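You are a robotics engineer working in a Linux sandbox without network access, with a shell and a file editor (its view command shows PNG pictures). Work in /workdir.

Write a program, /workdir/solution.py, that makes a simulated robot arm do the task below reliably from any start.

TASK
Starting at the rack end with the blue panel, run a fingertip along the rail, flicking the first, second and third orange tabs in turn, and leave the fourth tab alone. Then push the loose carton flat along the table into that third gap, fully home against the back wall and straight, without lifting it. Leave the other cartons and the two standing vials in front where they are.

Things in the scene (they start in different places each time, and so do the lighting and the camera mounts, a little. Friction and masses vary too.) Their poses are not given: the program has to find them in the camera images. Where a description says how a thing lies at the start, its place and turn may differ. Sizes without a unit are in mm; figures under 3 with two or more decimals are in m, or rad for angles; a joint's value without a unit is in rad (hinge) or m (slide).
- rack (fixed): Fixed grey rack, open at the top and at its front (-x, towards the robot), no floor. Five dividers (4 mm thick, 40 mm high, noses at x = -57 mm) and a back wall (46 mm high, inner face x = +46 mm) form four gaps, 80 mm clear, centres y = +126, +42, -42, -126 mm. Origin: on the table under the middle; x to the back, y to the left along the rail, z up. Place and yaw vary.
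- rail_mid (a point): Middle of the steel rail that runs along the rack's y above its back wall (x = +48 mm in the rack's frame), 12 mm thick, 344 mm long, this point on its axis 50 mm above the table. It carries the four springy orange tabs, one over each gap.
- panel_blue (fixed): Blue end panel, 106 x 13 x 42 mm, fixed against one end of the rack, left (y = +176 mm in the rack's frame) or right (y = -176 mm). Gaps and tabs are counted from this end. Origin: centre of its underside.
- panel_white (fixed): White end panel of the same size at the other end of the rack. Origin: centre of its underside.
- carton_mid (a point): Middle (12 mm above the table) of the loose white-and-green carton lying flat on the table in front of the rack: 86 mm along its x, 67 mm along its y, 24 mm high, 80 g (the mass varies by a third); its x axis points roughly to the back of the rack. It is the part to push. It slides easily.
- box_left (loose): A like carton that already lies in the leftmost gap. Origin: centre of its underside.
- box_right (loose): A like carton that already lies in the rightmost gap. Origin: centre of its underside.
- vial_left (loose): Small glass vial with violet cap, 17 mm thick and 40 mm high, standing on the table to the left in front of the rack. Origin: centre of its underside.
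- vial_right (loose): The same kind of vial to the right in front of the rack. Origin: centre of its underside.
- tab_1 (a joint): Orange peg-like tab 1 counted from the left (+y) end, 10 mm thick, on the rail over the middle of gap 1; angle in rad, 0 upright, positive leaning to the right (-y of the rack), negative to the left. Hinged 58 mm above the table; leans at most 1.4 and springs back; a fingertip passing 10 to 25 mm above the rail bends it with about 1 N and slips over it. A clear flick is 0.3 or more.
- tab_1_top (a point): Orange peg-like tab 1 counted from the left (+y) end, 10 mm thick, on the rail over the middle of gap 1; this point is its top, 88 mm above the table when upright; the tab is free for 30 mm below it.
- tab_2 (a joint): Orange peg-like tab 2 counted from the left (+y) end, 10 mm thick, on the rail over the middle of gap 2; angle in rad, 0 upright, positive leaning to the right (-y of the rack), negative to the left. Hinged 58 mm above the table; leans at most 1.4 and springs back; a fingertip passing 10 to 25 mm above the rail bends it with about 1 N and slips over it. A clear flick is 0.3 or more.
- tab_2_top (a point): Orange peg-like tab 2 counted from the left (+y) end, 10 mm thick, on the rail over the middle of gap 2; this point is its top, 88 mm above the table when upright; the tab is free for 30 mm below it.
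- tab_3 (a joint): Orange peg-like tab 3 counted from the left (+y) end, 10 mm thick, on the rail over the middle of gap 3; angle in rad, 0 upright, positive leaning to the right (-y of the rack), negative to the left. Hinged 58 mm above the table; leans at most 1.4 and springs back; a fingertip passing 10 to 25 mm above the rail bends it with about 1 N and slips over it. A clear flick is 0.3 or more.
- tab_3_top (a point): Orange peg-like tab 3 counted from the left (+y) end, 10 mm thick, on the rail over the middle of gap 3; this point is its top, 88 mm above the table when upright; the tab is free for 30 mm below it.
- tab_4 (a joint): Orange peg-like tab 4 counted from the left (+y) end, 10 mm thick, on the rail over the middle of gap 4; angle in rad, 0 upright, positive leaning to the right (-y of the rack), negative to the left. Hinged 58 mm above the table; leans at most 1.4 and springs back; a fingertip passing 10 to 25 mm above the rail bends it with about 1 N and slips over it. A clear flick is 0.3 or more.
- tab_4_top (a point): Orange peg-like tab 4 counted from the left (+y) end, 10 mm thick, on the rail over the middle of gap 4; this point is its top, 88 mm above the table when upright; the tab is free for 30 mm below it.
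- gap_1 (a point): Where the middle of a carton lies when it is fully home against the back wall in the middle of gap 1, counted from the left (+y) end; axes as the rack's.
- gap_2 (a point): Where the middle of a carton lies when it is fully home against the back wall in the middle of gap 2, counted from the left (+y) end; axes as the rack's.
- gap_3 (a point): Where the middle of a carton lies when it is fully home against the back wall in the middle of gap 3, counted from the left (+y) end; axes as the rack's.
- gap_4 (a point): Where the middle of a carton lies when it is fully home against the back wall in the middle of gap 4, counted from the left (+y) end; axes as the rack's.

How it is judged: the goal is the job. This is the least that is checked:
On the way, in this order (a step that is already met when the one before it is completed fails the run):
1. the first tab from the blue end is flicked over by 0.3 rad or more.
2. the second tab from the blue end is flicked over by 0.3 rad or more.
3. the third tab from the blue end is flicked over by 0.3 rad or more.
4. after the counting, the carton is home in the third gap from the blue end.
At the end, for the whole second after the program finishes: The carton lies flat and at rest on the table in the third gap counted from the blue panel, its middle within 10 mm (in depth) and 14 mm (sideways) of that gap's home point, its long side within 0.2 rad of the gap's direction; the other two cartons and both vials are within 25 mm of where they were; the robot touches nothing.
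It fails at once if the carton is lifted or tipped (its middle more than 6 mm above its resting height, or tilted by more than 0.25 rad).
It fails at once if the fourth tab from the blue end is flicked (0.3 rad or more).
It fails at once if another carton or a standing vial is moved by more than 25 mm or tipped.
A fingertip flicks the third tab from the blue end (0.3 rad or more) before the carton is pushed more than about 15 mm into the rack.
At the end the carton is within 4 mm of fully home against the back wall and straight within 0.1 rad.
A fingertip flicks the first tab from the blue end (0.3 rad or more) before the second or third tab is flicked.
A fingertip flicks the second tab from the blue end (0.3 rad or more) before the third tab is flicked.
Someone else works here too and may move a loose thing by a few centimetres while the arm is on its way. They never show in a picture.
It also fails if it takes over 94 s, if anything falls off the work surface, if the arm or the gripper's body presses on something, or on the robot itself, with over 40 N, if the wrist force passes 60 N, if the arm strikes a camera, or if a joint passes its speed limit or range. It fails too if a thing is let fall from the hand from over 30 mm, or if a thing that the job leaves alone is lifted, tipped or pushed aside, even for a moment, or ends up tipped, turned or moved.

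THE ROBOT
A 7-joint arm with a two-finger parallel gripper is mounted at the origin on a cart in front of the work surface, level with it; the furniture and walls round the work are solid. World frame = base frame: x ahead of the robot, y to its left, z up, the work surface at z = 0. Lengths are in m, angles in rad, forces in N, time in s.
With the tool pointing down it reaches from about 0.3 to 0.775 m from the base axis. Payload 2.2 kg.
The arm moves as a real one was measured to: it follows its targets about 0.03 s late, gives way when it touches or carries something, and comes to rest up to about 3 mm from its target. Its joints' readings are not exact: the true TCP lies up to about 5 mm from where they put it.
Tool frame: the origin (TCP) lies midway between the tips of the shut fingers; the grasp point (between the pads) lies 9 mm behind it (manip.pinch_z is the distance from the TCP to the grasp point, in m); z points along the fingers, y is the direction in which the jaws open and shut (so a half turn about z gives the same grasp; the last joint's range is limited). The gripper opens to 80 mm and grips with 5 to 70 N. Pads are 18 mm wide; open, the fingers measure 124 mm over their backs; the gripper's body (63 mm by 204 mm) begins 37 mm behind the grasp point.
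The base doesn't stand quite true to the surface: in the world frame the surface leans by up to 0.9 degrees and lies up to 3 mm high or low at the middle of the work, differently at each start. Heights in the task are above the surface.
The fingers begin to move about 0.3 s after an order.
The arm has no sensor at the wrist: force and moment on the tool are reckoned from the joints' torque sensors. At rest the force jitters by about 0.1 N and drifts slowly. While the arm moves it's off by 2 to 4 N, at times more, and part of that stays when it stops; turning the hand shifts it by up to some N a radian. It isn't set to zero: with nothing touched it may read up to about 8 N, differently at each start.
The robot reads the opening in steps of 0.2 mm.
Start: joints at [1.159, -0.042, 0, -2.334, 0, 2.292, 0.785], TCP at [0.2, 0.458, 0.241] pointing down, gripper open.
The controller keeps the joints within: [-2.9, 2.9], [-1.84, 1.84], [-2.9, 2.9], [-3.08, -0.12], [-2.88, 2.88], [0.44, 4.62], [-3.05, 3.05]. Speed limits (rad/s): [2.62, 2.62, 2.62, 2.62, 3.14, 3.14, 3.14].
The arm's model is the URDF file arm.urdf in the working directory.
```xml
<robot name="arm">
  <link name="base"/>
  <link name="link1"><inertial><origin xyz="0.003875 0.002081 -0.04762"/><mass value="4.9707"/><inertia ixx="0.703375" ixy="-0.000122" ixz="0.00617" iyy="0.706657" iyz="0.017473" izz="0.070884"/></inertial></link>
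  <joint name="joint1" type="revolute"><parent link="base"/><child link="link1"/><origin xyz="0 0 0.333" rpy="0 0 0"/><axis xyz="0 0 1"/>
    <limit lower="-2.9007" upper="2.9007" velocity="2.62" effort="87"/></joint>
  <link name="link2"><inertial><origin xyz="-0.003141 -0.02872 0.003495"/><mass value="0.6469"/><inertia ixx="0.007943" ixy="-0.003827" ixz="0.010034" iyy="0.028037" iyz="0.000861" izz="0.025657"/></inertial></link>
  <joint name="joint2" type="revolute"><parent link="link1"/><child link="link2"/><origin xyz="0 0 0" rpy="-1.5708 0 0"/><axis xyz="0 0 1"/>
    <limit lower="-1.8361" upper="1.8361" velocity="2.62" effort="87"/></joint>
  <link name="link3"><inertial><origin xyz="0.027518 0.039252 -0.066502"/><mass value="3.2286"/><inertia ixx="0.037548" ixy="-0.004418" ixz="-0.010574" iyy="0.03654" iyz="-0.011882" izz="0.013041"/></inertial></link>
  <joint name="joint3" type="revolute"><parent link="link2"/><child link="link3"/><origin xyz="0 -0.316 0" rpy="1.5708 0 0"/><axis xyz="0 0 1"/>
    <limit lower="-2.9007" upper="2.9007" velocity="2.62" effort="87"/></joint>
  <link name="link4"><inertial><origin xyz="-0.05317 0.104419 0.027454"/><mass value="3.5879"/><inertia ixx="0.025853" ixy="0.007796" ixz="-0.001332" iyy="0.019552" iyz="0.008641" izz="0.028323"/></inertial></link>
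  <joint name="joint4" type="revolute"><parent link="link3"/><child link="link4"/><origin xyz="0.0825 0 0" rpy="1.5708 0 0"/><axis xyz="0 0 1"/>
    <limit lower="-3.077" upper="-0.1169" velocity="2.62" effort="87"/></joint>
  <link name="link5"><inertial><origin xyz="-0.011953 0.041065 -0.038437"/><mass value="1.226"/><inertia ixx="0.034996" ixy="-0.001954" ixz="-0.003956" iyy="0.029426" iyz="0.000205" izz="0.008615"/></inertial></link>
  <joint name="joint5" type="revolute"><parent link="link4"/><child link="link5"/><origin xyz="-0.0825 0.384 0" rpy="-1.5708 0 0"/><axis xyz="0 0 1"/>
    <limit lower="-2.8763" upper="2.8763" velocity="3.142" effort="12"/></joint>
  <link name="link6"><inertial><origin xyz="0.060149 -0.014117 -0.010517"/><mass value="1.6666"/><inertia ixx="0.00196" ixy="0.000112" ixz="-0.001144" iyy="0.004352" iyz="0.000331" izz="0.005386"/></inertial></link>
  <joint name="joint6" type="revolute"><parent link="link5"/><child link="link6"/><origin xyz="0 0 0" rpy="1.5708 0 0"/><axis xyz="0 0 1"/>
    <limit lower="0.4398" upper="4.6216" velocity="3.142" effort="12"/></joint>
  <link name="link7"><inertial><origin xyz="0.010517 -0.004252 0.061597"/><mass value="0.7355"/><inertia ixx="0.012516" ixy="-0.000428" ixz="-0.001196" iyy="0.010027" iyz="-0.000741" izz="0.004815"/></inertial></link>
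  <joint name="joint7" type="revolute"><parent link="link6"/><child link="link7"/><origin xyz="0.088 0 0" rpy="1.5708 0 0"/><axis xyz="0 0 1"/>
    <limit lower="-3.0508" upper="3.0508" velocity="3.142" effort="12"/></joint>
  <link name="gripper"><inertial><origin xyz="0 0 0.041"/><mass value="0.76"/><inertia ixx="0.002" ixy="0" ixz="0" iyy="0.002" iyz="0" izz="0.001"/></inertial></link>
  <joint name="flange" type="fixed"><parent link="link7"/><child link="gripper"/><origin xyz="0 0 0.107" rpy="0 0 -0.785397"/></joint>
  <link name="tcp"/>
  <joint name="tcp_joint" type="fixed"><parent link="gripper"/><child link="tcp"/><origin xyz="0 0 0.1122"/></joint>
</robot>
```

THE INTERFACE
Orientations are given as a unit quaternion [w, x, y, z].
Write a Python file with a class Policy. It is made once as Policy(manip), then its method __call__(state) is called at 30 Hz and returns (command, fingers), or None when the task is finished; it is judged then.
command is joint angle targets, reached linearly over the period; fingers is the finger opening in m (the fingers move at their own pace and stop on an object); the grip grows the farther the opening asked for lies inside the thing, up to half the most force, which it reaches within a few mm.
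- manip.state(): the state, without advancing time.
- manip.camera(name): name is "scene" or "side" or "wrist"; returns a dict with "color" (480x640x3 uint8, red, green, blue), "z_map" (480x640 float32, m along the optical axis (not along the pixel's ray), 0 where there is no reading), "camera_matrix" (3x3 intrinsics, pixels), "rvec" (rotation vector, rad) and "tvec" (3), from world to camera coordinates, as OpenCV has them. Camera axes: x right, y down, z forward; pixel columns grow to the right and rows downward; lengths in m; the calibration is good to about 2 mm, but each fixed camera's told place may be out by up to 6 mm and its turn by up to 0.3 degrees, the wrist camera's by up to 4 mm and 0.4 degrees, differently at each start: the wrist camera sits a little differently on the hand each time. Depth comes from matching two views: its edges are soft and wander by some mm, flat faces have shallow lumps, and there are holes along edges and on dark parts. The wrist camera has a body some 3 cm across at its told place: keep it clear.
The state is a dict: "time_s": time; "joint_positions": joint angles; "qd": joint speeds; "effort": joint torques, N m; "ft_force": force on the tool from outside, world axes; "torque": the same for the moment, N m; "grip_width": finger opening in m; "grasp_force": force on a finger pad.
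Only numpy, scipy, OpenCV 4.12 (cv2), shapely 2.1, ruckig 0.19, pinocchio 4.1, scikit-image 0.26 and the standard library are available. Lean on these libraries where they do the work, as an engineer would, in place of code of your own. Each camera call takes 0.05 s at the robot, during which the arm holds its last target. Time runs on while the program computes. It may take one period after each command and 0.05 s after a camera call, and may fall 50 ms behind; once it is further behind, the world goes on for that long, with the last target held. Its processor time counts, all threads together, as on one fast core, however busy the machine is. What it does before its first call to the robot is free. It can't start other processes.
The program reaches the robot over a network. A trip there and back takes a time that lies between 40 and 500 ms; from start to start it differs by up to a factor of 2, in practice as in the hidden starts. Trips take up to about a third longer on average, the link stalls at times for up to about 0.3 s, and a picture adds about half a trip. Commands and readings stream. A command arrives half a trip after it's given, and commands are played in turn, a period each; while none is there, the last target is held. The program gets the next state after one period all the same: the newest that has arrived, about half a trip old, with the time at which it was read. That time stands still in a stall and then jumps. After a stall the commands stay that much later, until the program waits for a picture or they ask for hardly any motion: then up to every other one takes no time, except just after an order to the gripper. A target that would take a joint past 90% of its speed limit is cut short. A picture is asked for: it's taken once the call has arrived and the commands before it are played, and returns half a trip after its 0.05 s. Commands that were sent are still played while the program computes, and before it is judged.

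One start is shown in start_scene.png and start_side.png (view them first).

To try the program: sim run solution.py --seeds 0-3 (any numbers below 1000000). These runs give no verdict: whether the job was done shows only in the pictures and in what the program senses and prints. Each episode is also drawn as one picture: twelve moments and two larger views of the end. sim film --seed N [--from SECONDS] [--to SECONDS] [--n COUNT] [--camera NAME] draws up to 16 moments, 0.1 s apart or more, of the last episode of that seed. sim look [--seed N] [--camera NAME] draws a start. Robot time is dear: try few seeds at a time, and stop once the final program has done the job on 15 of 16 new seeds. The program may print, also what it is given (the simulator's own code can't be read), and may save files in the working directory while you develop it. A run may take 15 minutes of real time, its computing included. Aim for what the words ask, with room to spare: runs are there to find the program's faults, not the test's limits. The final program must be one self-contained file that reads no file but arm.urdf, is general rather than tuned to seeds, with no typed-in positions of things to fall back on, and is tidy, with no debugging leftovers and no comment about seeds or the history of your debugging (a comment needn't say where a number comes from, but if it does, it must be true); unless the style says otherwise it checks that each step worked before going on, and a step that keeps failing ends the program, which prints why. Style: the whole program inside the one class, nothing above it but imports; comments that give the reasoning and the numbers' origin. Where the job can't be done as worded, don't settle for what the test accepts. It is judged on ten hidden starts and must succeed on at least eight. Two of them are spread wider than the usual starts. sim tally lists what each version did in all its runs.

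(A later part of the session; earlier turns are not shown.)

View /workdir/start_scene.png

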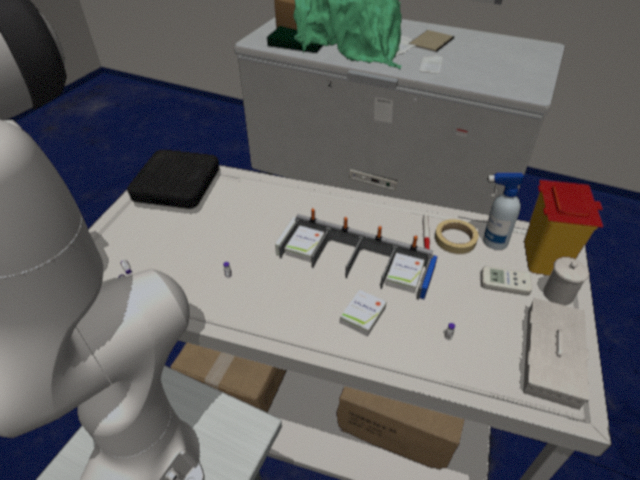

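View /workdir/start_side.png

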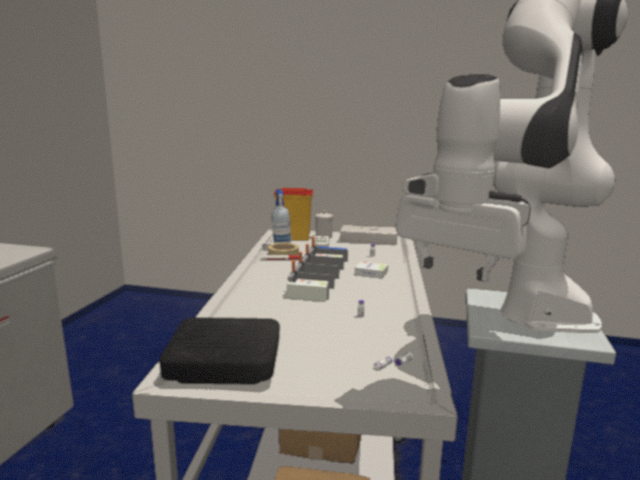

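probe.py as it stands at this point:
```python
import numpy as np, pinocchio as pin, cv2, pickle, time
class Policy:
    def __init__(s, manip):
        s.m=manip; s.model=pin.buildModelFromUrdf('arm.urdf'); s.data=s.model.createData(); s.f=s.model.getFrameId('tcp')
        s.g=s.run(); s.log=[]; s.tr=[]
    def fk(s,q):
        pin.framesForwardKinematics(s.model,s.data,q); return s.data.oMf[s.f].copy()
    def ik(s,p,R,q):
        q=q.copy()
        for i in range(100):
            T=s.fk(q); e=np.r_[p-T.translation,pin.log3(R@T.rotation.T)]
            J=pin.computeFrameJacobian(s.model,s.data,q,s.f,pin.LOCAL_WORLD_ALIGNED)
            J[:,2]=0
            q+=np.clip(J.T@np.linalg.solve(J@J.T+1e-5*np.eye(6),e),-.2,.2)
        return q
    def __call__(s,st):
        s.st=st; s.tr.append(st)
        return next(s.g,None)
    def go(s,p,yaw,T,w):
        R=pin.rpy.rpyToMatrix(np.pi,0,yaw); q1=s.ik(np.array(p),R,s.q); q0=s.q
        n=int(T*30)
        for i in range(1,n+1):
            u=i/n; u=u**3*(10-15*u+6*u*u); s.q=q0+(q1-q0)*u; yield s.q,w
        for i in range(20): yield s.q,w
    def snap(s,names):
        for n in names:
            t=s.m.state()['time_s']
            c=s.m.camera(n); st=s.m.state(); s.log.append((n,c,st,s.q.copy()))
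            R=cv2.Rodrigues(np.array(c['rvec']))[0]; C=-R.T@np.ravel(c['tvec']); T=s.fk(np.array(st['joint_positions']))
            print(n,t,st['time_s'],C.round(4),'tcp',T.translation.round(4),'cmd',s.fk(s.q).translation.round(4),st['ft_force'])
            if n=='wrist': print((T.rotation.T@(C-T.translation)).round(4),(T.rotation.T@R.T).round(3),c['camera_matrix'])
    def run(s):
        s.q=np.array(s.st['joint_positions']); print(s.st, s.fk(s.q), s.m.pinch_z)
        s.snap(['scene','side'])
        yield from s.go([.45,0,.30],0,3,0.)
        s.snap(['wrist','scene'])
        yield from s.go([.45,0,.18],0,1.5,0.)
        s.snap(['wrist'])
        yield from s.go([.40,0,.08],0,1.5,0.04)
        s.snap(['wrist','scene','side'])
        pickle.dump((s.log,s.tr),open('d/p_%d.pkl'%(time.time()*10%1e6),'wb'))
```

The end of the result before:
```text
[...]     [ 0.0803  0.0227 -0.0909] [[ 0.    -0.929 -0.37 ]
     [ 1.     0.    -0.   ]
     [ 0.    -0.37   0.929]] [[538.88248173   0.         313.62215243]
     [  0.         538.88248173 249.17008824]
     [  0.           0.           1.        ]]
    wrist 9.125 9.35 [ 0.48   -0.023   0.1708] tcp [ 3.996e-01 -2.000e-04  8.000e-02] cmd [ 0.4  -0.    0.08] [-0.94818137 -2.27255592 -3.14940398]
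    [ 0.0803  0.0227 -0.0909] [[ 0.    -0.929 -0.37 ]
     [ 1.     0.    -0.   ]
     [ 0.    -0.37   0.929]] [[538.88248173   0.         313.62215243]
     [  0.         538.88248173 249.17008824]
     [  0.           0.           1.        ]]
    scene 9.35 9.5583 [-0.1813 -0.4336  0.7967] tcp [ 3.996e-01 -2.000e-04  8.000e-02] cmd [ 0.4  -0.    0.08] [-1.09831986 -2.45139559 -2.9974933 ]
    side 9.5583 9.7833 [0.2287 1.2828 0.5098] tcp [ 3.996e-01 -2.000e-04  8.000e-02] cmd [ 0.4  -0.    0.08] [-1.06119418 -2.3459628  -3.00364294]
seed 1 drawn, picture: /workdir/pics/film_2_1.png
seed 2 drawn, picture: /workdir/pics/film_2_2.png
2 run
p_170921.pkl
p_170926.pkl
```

```bash
cd /workdir; cat > v.py <<'E'
import pickle,glob,cv2,numpy as np
def pts(c):
    K=np.array(c['camera_matrix']);R=cv2.Rodrigues(np.array(c['rvec']))[0];t=np.ravel(c['tvec'])
    v,u=np.mgrid[:480,:640];z=c['z_map']
    P=np.dstack([(u-K[0,2])/K[0,0]*z,(v-K[1,2])/K[1,1]*z,z]);return (P-t)@R
if __name__=='__main__':
  for k,f in enumerate(sorted(glob.glob('d/p_*'))):
    L,tr=pickle.load(open(f,'rb'));rows=[]
    for i in [2,4,5]:
        c=L[i][1];P=pts(c);h=cv2.applyColorMap(np.clip((P[...,2]+.01)/.07*255,0,255).astype('u1'),cv2.COLORMAP_TURBO);h[c['z_map']==0]=0
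        rows.append(np.vstack([c['color'][...,::-1],h]))
    cv2.imwrite(f'm{k}.png',np.hstack(rows))
E
python v.py
```

View /workdir/m0.png

View /workdir/pics/film_2_1.png

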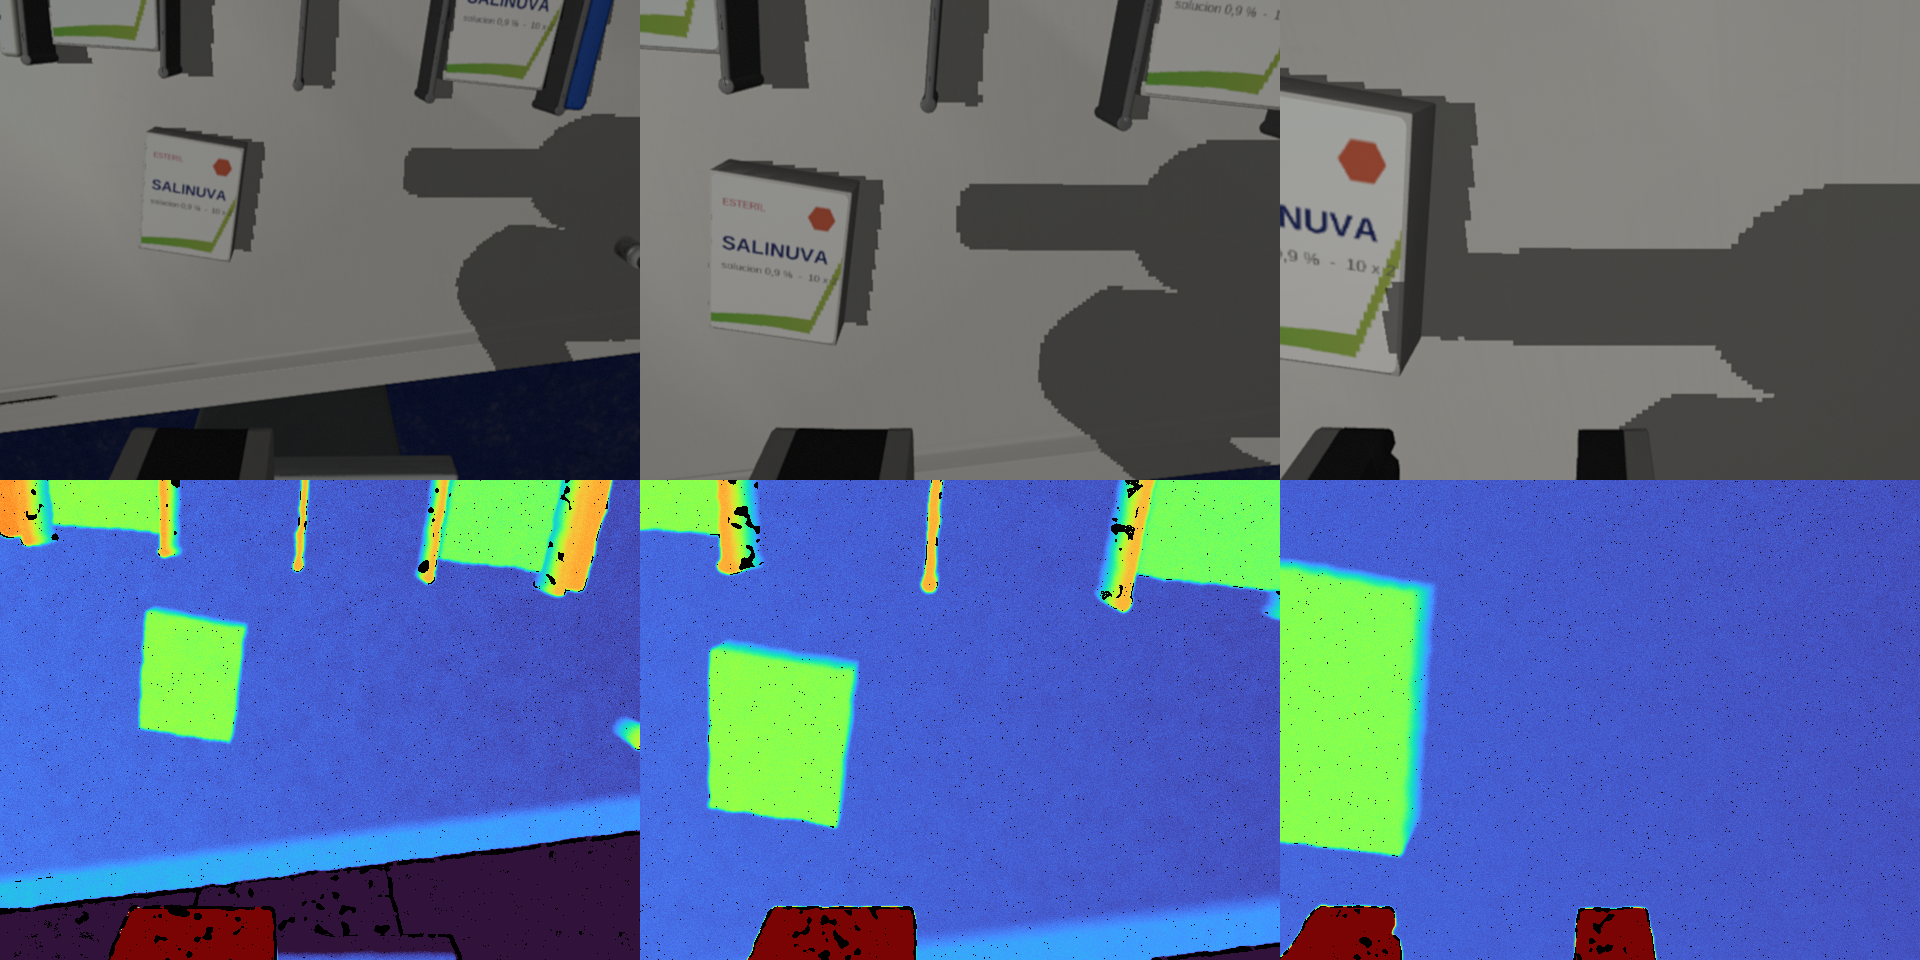

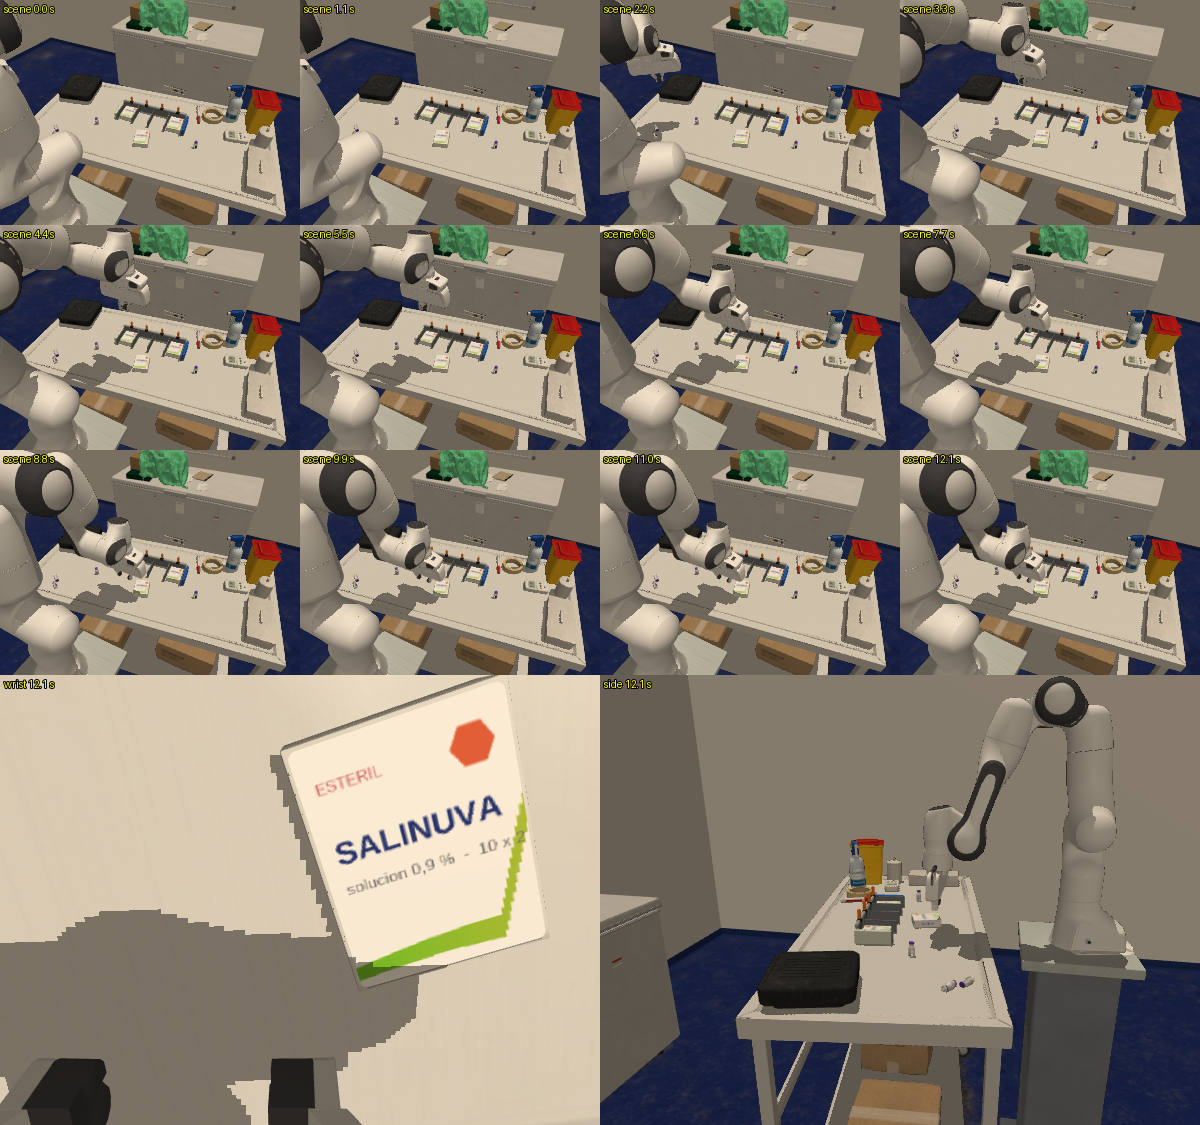

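```bash
cd /workdir; cat > v2.py <<'E'
from v import *
import pinocchio as pin
m=pin.buildModelFromUrdf('arm.urdf');d=m.createData()
def fk(q): pin.framesForwardKinematics(m,d,np.array(q));return d.oMf[m.getFrameId('tcp')].copy()
out=[];o2=[]
for k,f in enumerate(sorted(glob.glob('d/p_*'))):
    L,tr=pickle.load(open(f,'rb'))
    c=L[0][1];P=pts(c)[c['z_map']>0];col=c['color'][c['z_map']>0]
    o=np.argsort(P[:,2]);P=P[o];col=col[o]
    im=np.zeros((600,1000,3),'u1');h=im.copy()
    cm=cv2.applyColorMap(np.clip((P[:,2:]+.01)/.1*255,0,255).astype('u1'),cv2.COLORMAP_TURBO)[:,0]
    for p,cc,hh in zip(P,col,cm):
        if -.02<p[2]<.3:
            xy=(int(500-p[1]*1000),int(800-p[0]*1000))
            cv2.circle(im,xy,2,tuple(map(int,cc[::-1])),-1);cv2.circle(h,xy,2,tuple(map(int,hh)),-1)
    out.append(np.hstack([im,h]))
    for i in [2,4,5]:
        c=L[i][1];T=fk(L[i][2]['joint_positions']);P=(pts(c)-T.translation)@T.rotation
        ok=(c['z_map']>0)&(c['z_map']<.14)&(P[...,2]<.01)&(np.abs(P[...,0])<.03);Q=P[ok]
        print(L[i][2]['grip_width'],np.percentile(Q,[1,50,99],axis=0).round(4).tolist())
        im=np.zeros((300,1500,3),'u1')
        for q in Q:
            im[int(200+q[2]*8000)%300,int(450+q[1]*8000)]=255; im[int(200+q[2]*8000)%300,int(1200+q[0]*8000)]=255
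        cv2.line(im,(0,200),(1500,200),(0,0,255));cv2.line(im,(450,0),(450,300),(0,0,255));cv2.line(im,(1200,0),(1200,300),(0,0,255))
        if i>2:o2.append(im)
cv2.imwrite('m0.png',np.vstack(out));cv2.imwrite('m1.png',np.vstack(o2))
E
python v2.py
```

View /workdir/m0.png

View /workdir/m1.png

```text
0.000492 [[-0.0034, -0.0151, -0.0153], [0.0048, 0.0002, -0.0089], [0.0059, 0.0141, 0.0038]]
0.000492 [[-0.0034, -0.0157, -0.0152], [0.0048, 0.0002, -0.0088], [0.0059, 0.014, 0.0052]]
0.040098 [[-0.0082, -0.0361, -0.0152], [0.0047, -0.0206, -0.0079], [0.0059, 0.0333, 0.0052]]
0.000492 [[-0.0021, -0.0181, -0.0168], [0.0064, -0.0029, -0.0105], [0.0076, 0.0109, 0.003]]
0.000492 [[-0.0026, -0.018, -0.0168], [0.0064, -0.003, -0.0103], [0.0076, 0.0109, 0.0044]]
0.040098 [[-0.0058, -0.0376, -0.0168], [0.0063, -0.0236, -0.0094], [0.0075, 0.0304, 0.0056]]
```

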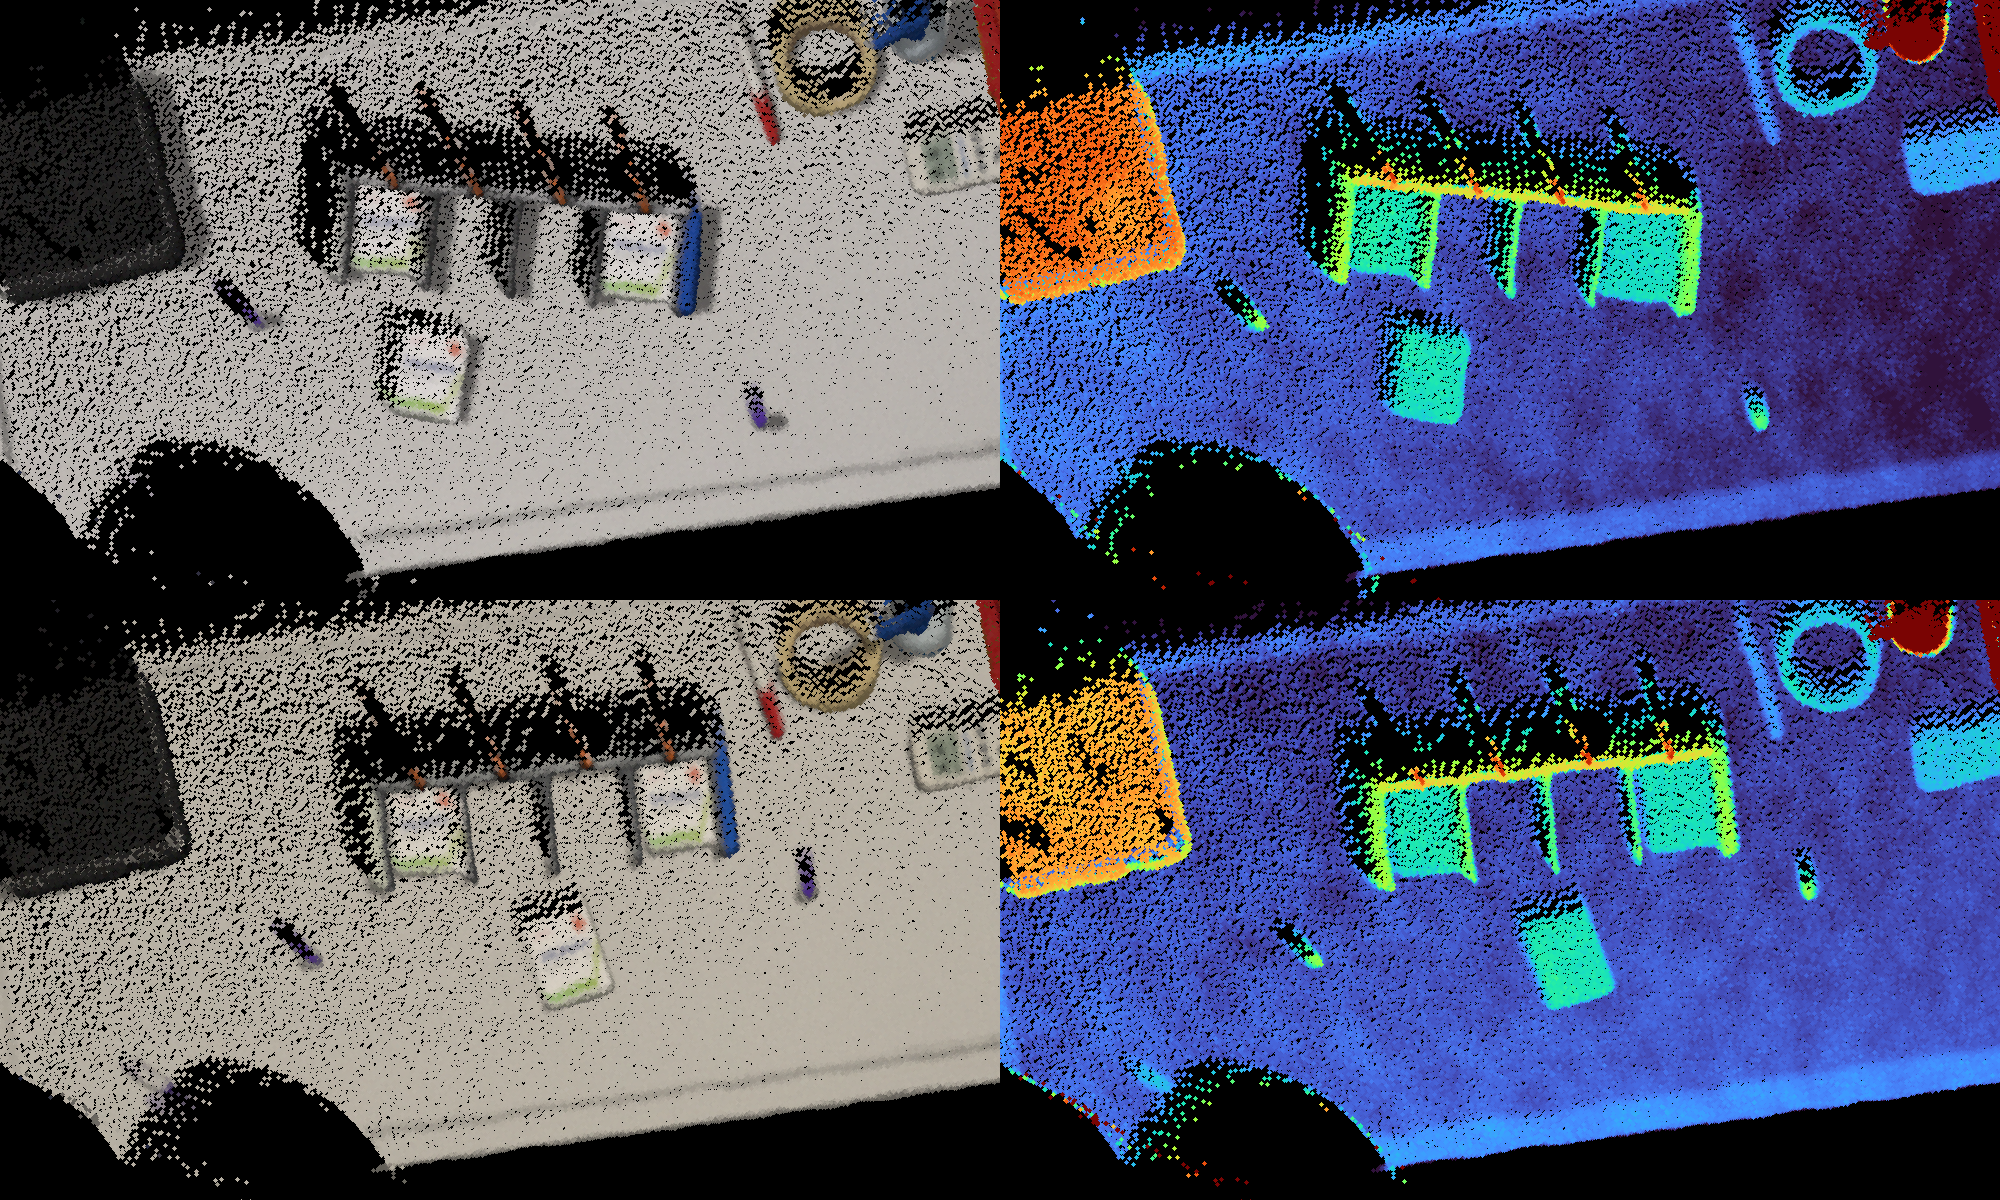

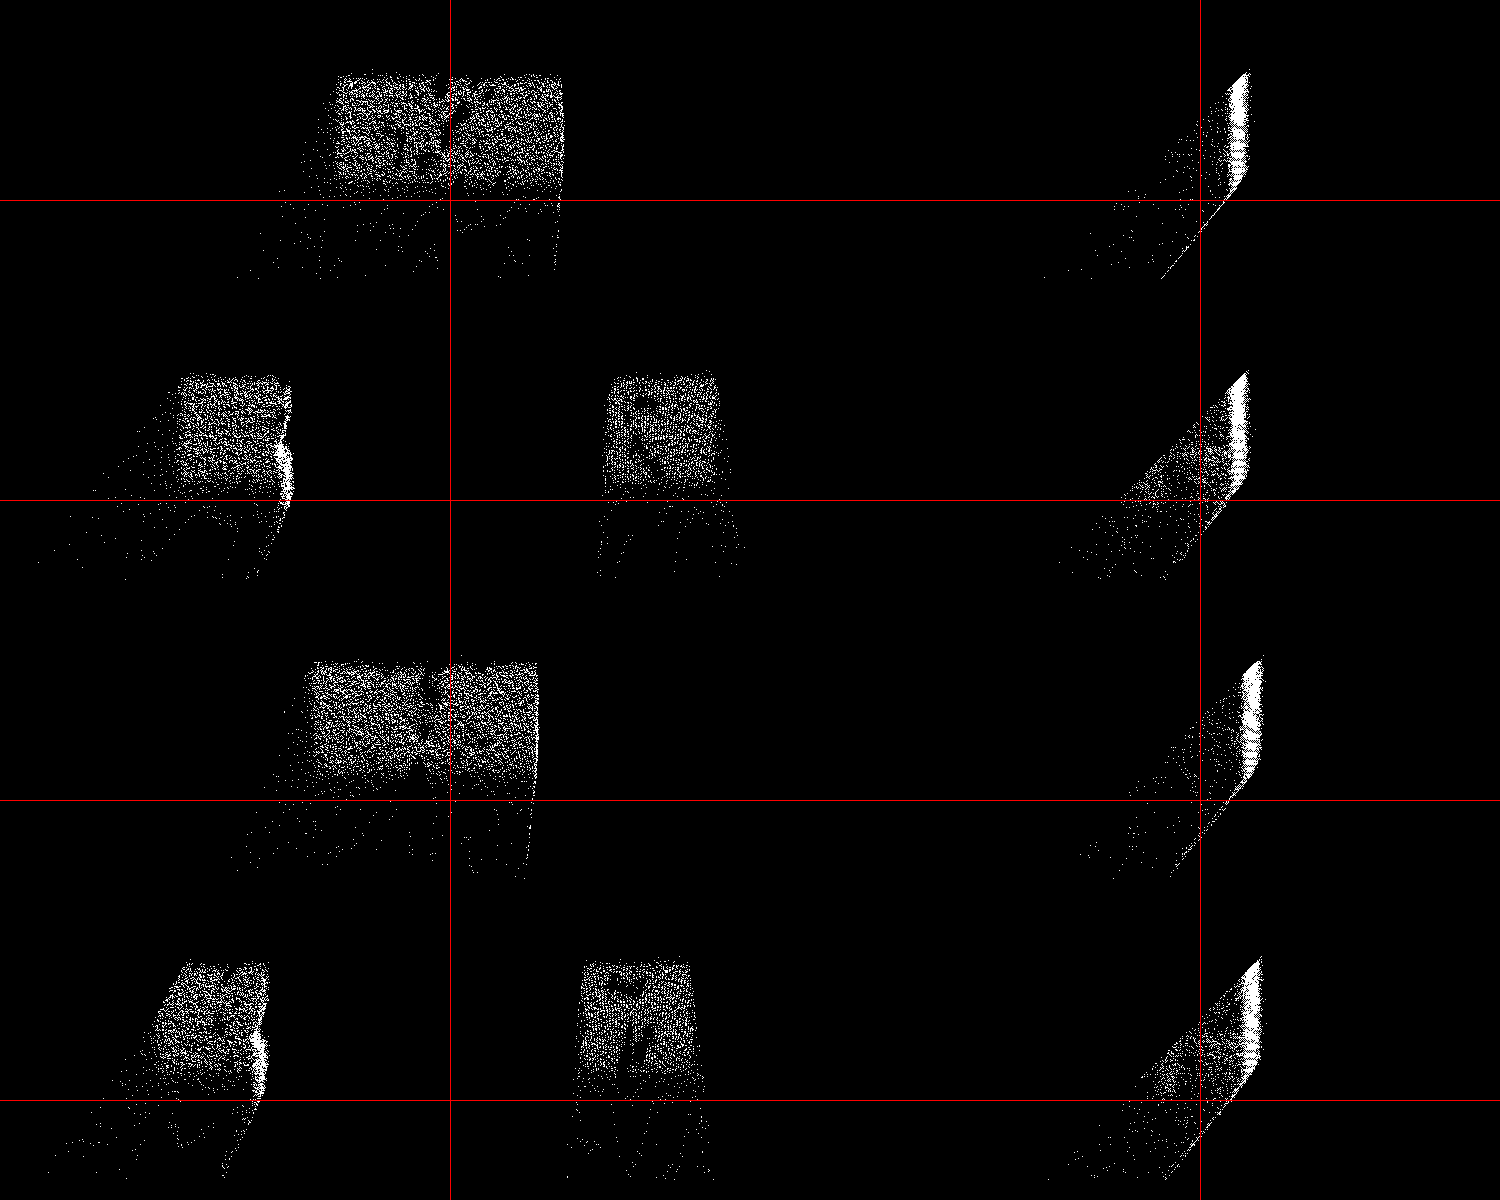

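```bash
cd /workdir; python - <<'E'
s=open('probe.py').read()
s=s.replace("pin.rpy.rpyToMatrix(np.pi,0,yaw)","pin.rpy.rpyToMatrix(np.pi,-.379,yaw)")
a=s.index("    def run(s)")
s=s[:a]+'''    def run(s):
        s.q=np.array(s.st['joint_positions'])
        s.snap(['scene'])
        yield from s.go([.46,0.02,.29],0,2,0.)
        s.snap(['wrist'])
        pickle.dump((s.log,s.tr),open('d/s_%d.pkl'%(time.time()*1000%1e9),'wb'))
'''
s=s.replace("            print(n,t","            0 and print(n,t").replace("if n=='wrist'","if 0")
open('probe2.py','w').write(s)
E
sim run probe2.py --seeds 3-10 | grep -v peaks; cat > v3.py <<'E'
from v import *
import pinocchio as pin
m=pin.buildModelFromUrdf('arm.urdf');d=m.createData()
def fk(q): pin.framesForwardKinematics(m,d,np.array(q));return d.oMf[m.getFrameId('tcp')].copy()
ims=[]
for f in sorted(glob.glob('d/s_*')):
    L,tr=pickle.load(open(f,'rb'));c=L[1][1]
    T=fk(L[1][2]['joint_positions']);P=(pts(c)-T.translation)@T.rotation
    ok=(c['z_map']>0)&(c['z_map']<.125);Q=P[ok];x=np.median(Q[:,0]);Q=Q[np.abs(Q[:,0]-x)<.0015]
    print(f,round(x*1e3,1),(np.percentile(Q[:,1],[1,99])*1e3).round(1),(np.percentile(Q[:,2],[1,99])*1e3).round(1))
    ims.append(c['color'][...,::-1])
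P=pts(c);h=cv2.applyColorMap(np.clip((P[...,2]+.01)/.1*255,0,255).astype('u1'),cv2.COLORMAP_TURBO);h[c['z_map']==0]=0
ims.append(h)
cv2.imwrite('m0.png',np.vstack([np.hstack(ims[k:k+3]) for k in (0,3,6)]))
E
python v3.py
```

View /workdir/m0.png

```text
seed 3: ran (4.49 s)
seed 4: ran (4.54 s)
seed 5: ran (4.44 s)
seed 6: ran (4.52 s)
seed 7: ran (4.58 s)
seed 8: ran (4.68 s)
seed 9: ran (4.5 s)
seed 10: ran (4.61 s)
seed 3 drawn, picture: /workdir/pics/film_10_3.png
seed 4 drawn, picture: /workdir/pics/film_10_4.png
seed 5 drawn, picture: /workdir/pics/film_10_5.png
seed 6 drawn, picture: /workdir/pics/film_10_6.png
seed 7 drawn, picture: /workdir/pics/film_10_7.png
seed 8 drawn, picture: /workdir/pics/film_10_8.png
seed 9 drawn, picture: /workdir/pics/film_10_9.png
seed 10 drawn, picture: /workdir/pics/film_10_10.png
8 run
d/s_217263483.pkl 8.5 [-14.   13.7] [-18.9  -3.8]
d/s_217263608.pkl 8.1 [-13.1  14.7] [-18.6  -4.7]
d/s_217263619.pkl 10.4 [-16.6  17. ] [-21.3  -0.2]
d/s_217263941.pkl 8.6 [-16.2  15.5] [-19.3   0.5]
d/s_217270336.pkl 7.8 [-12.8  14.9] [-18.2  -3. ]
d/s_217270453.pkl 5.4 [-16.8  11.1] [-15.7  -0.4]
d/s_217270630.pkl 7.0 [-16.   11.9] [-17.5  -2.6]
d/s_217271308.pkl 7.9 [-15.5  12.4] [-18.4  -3. ]
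```

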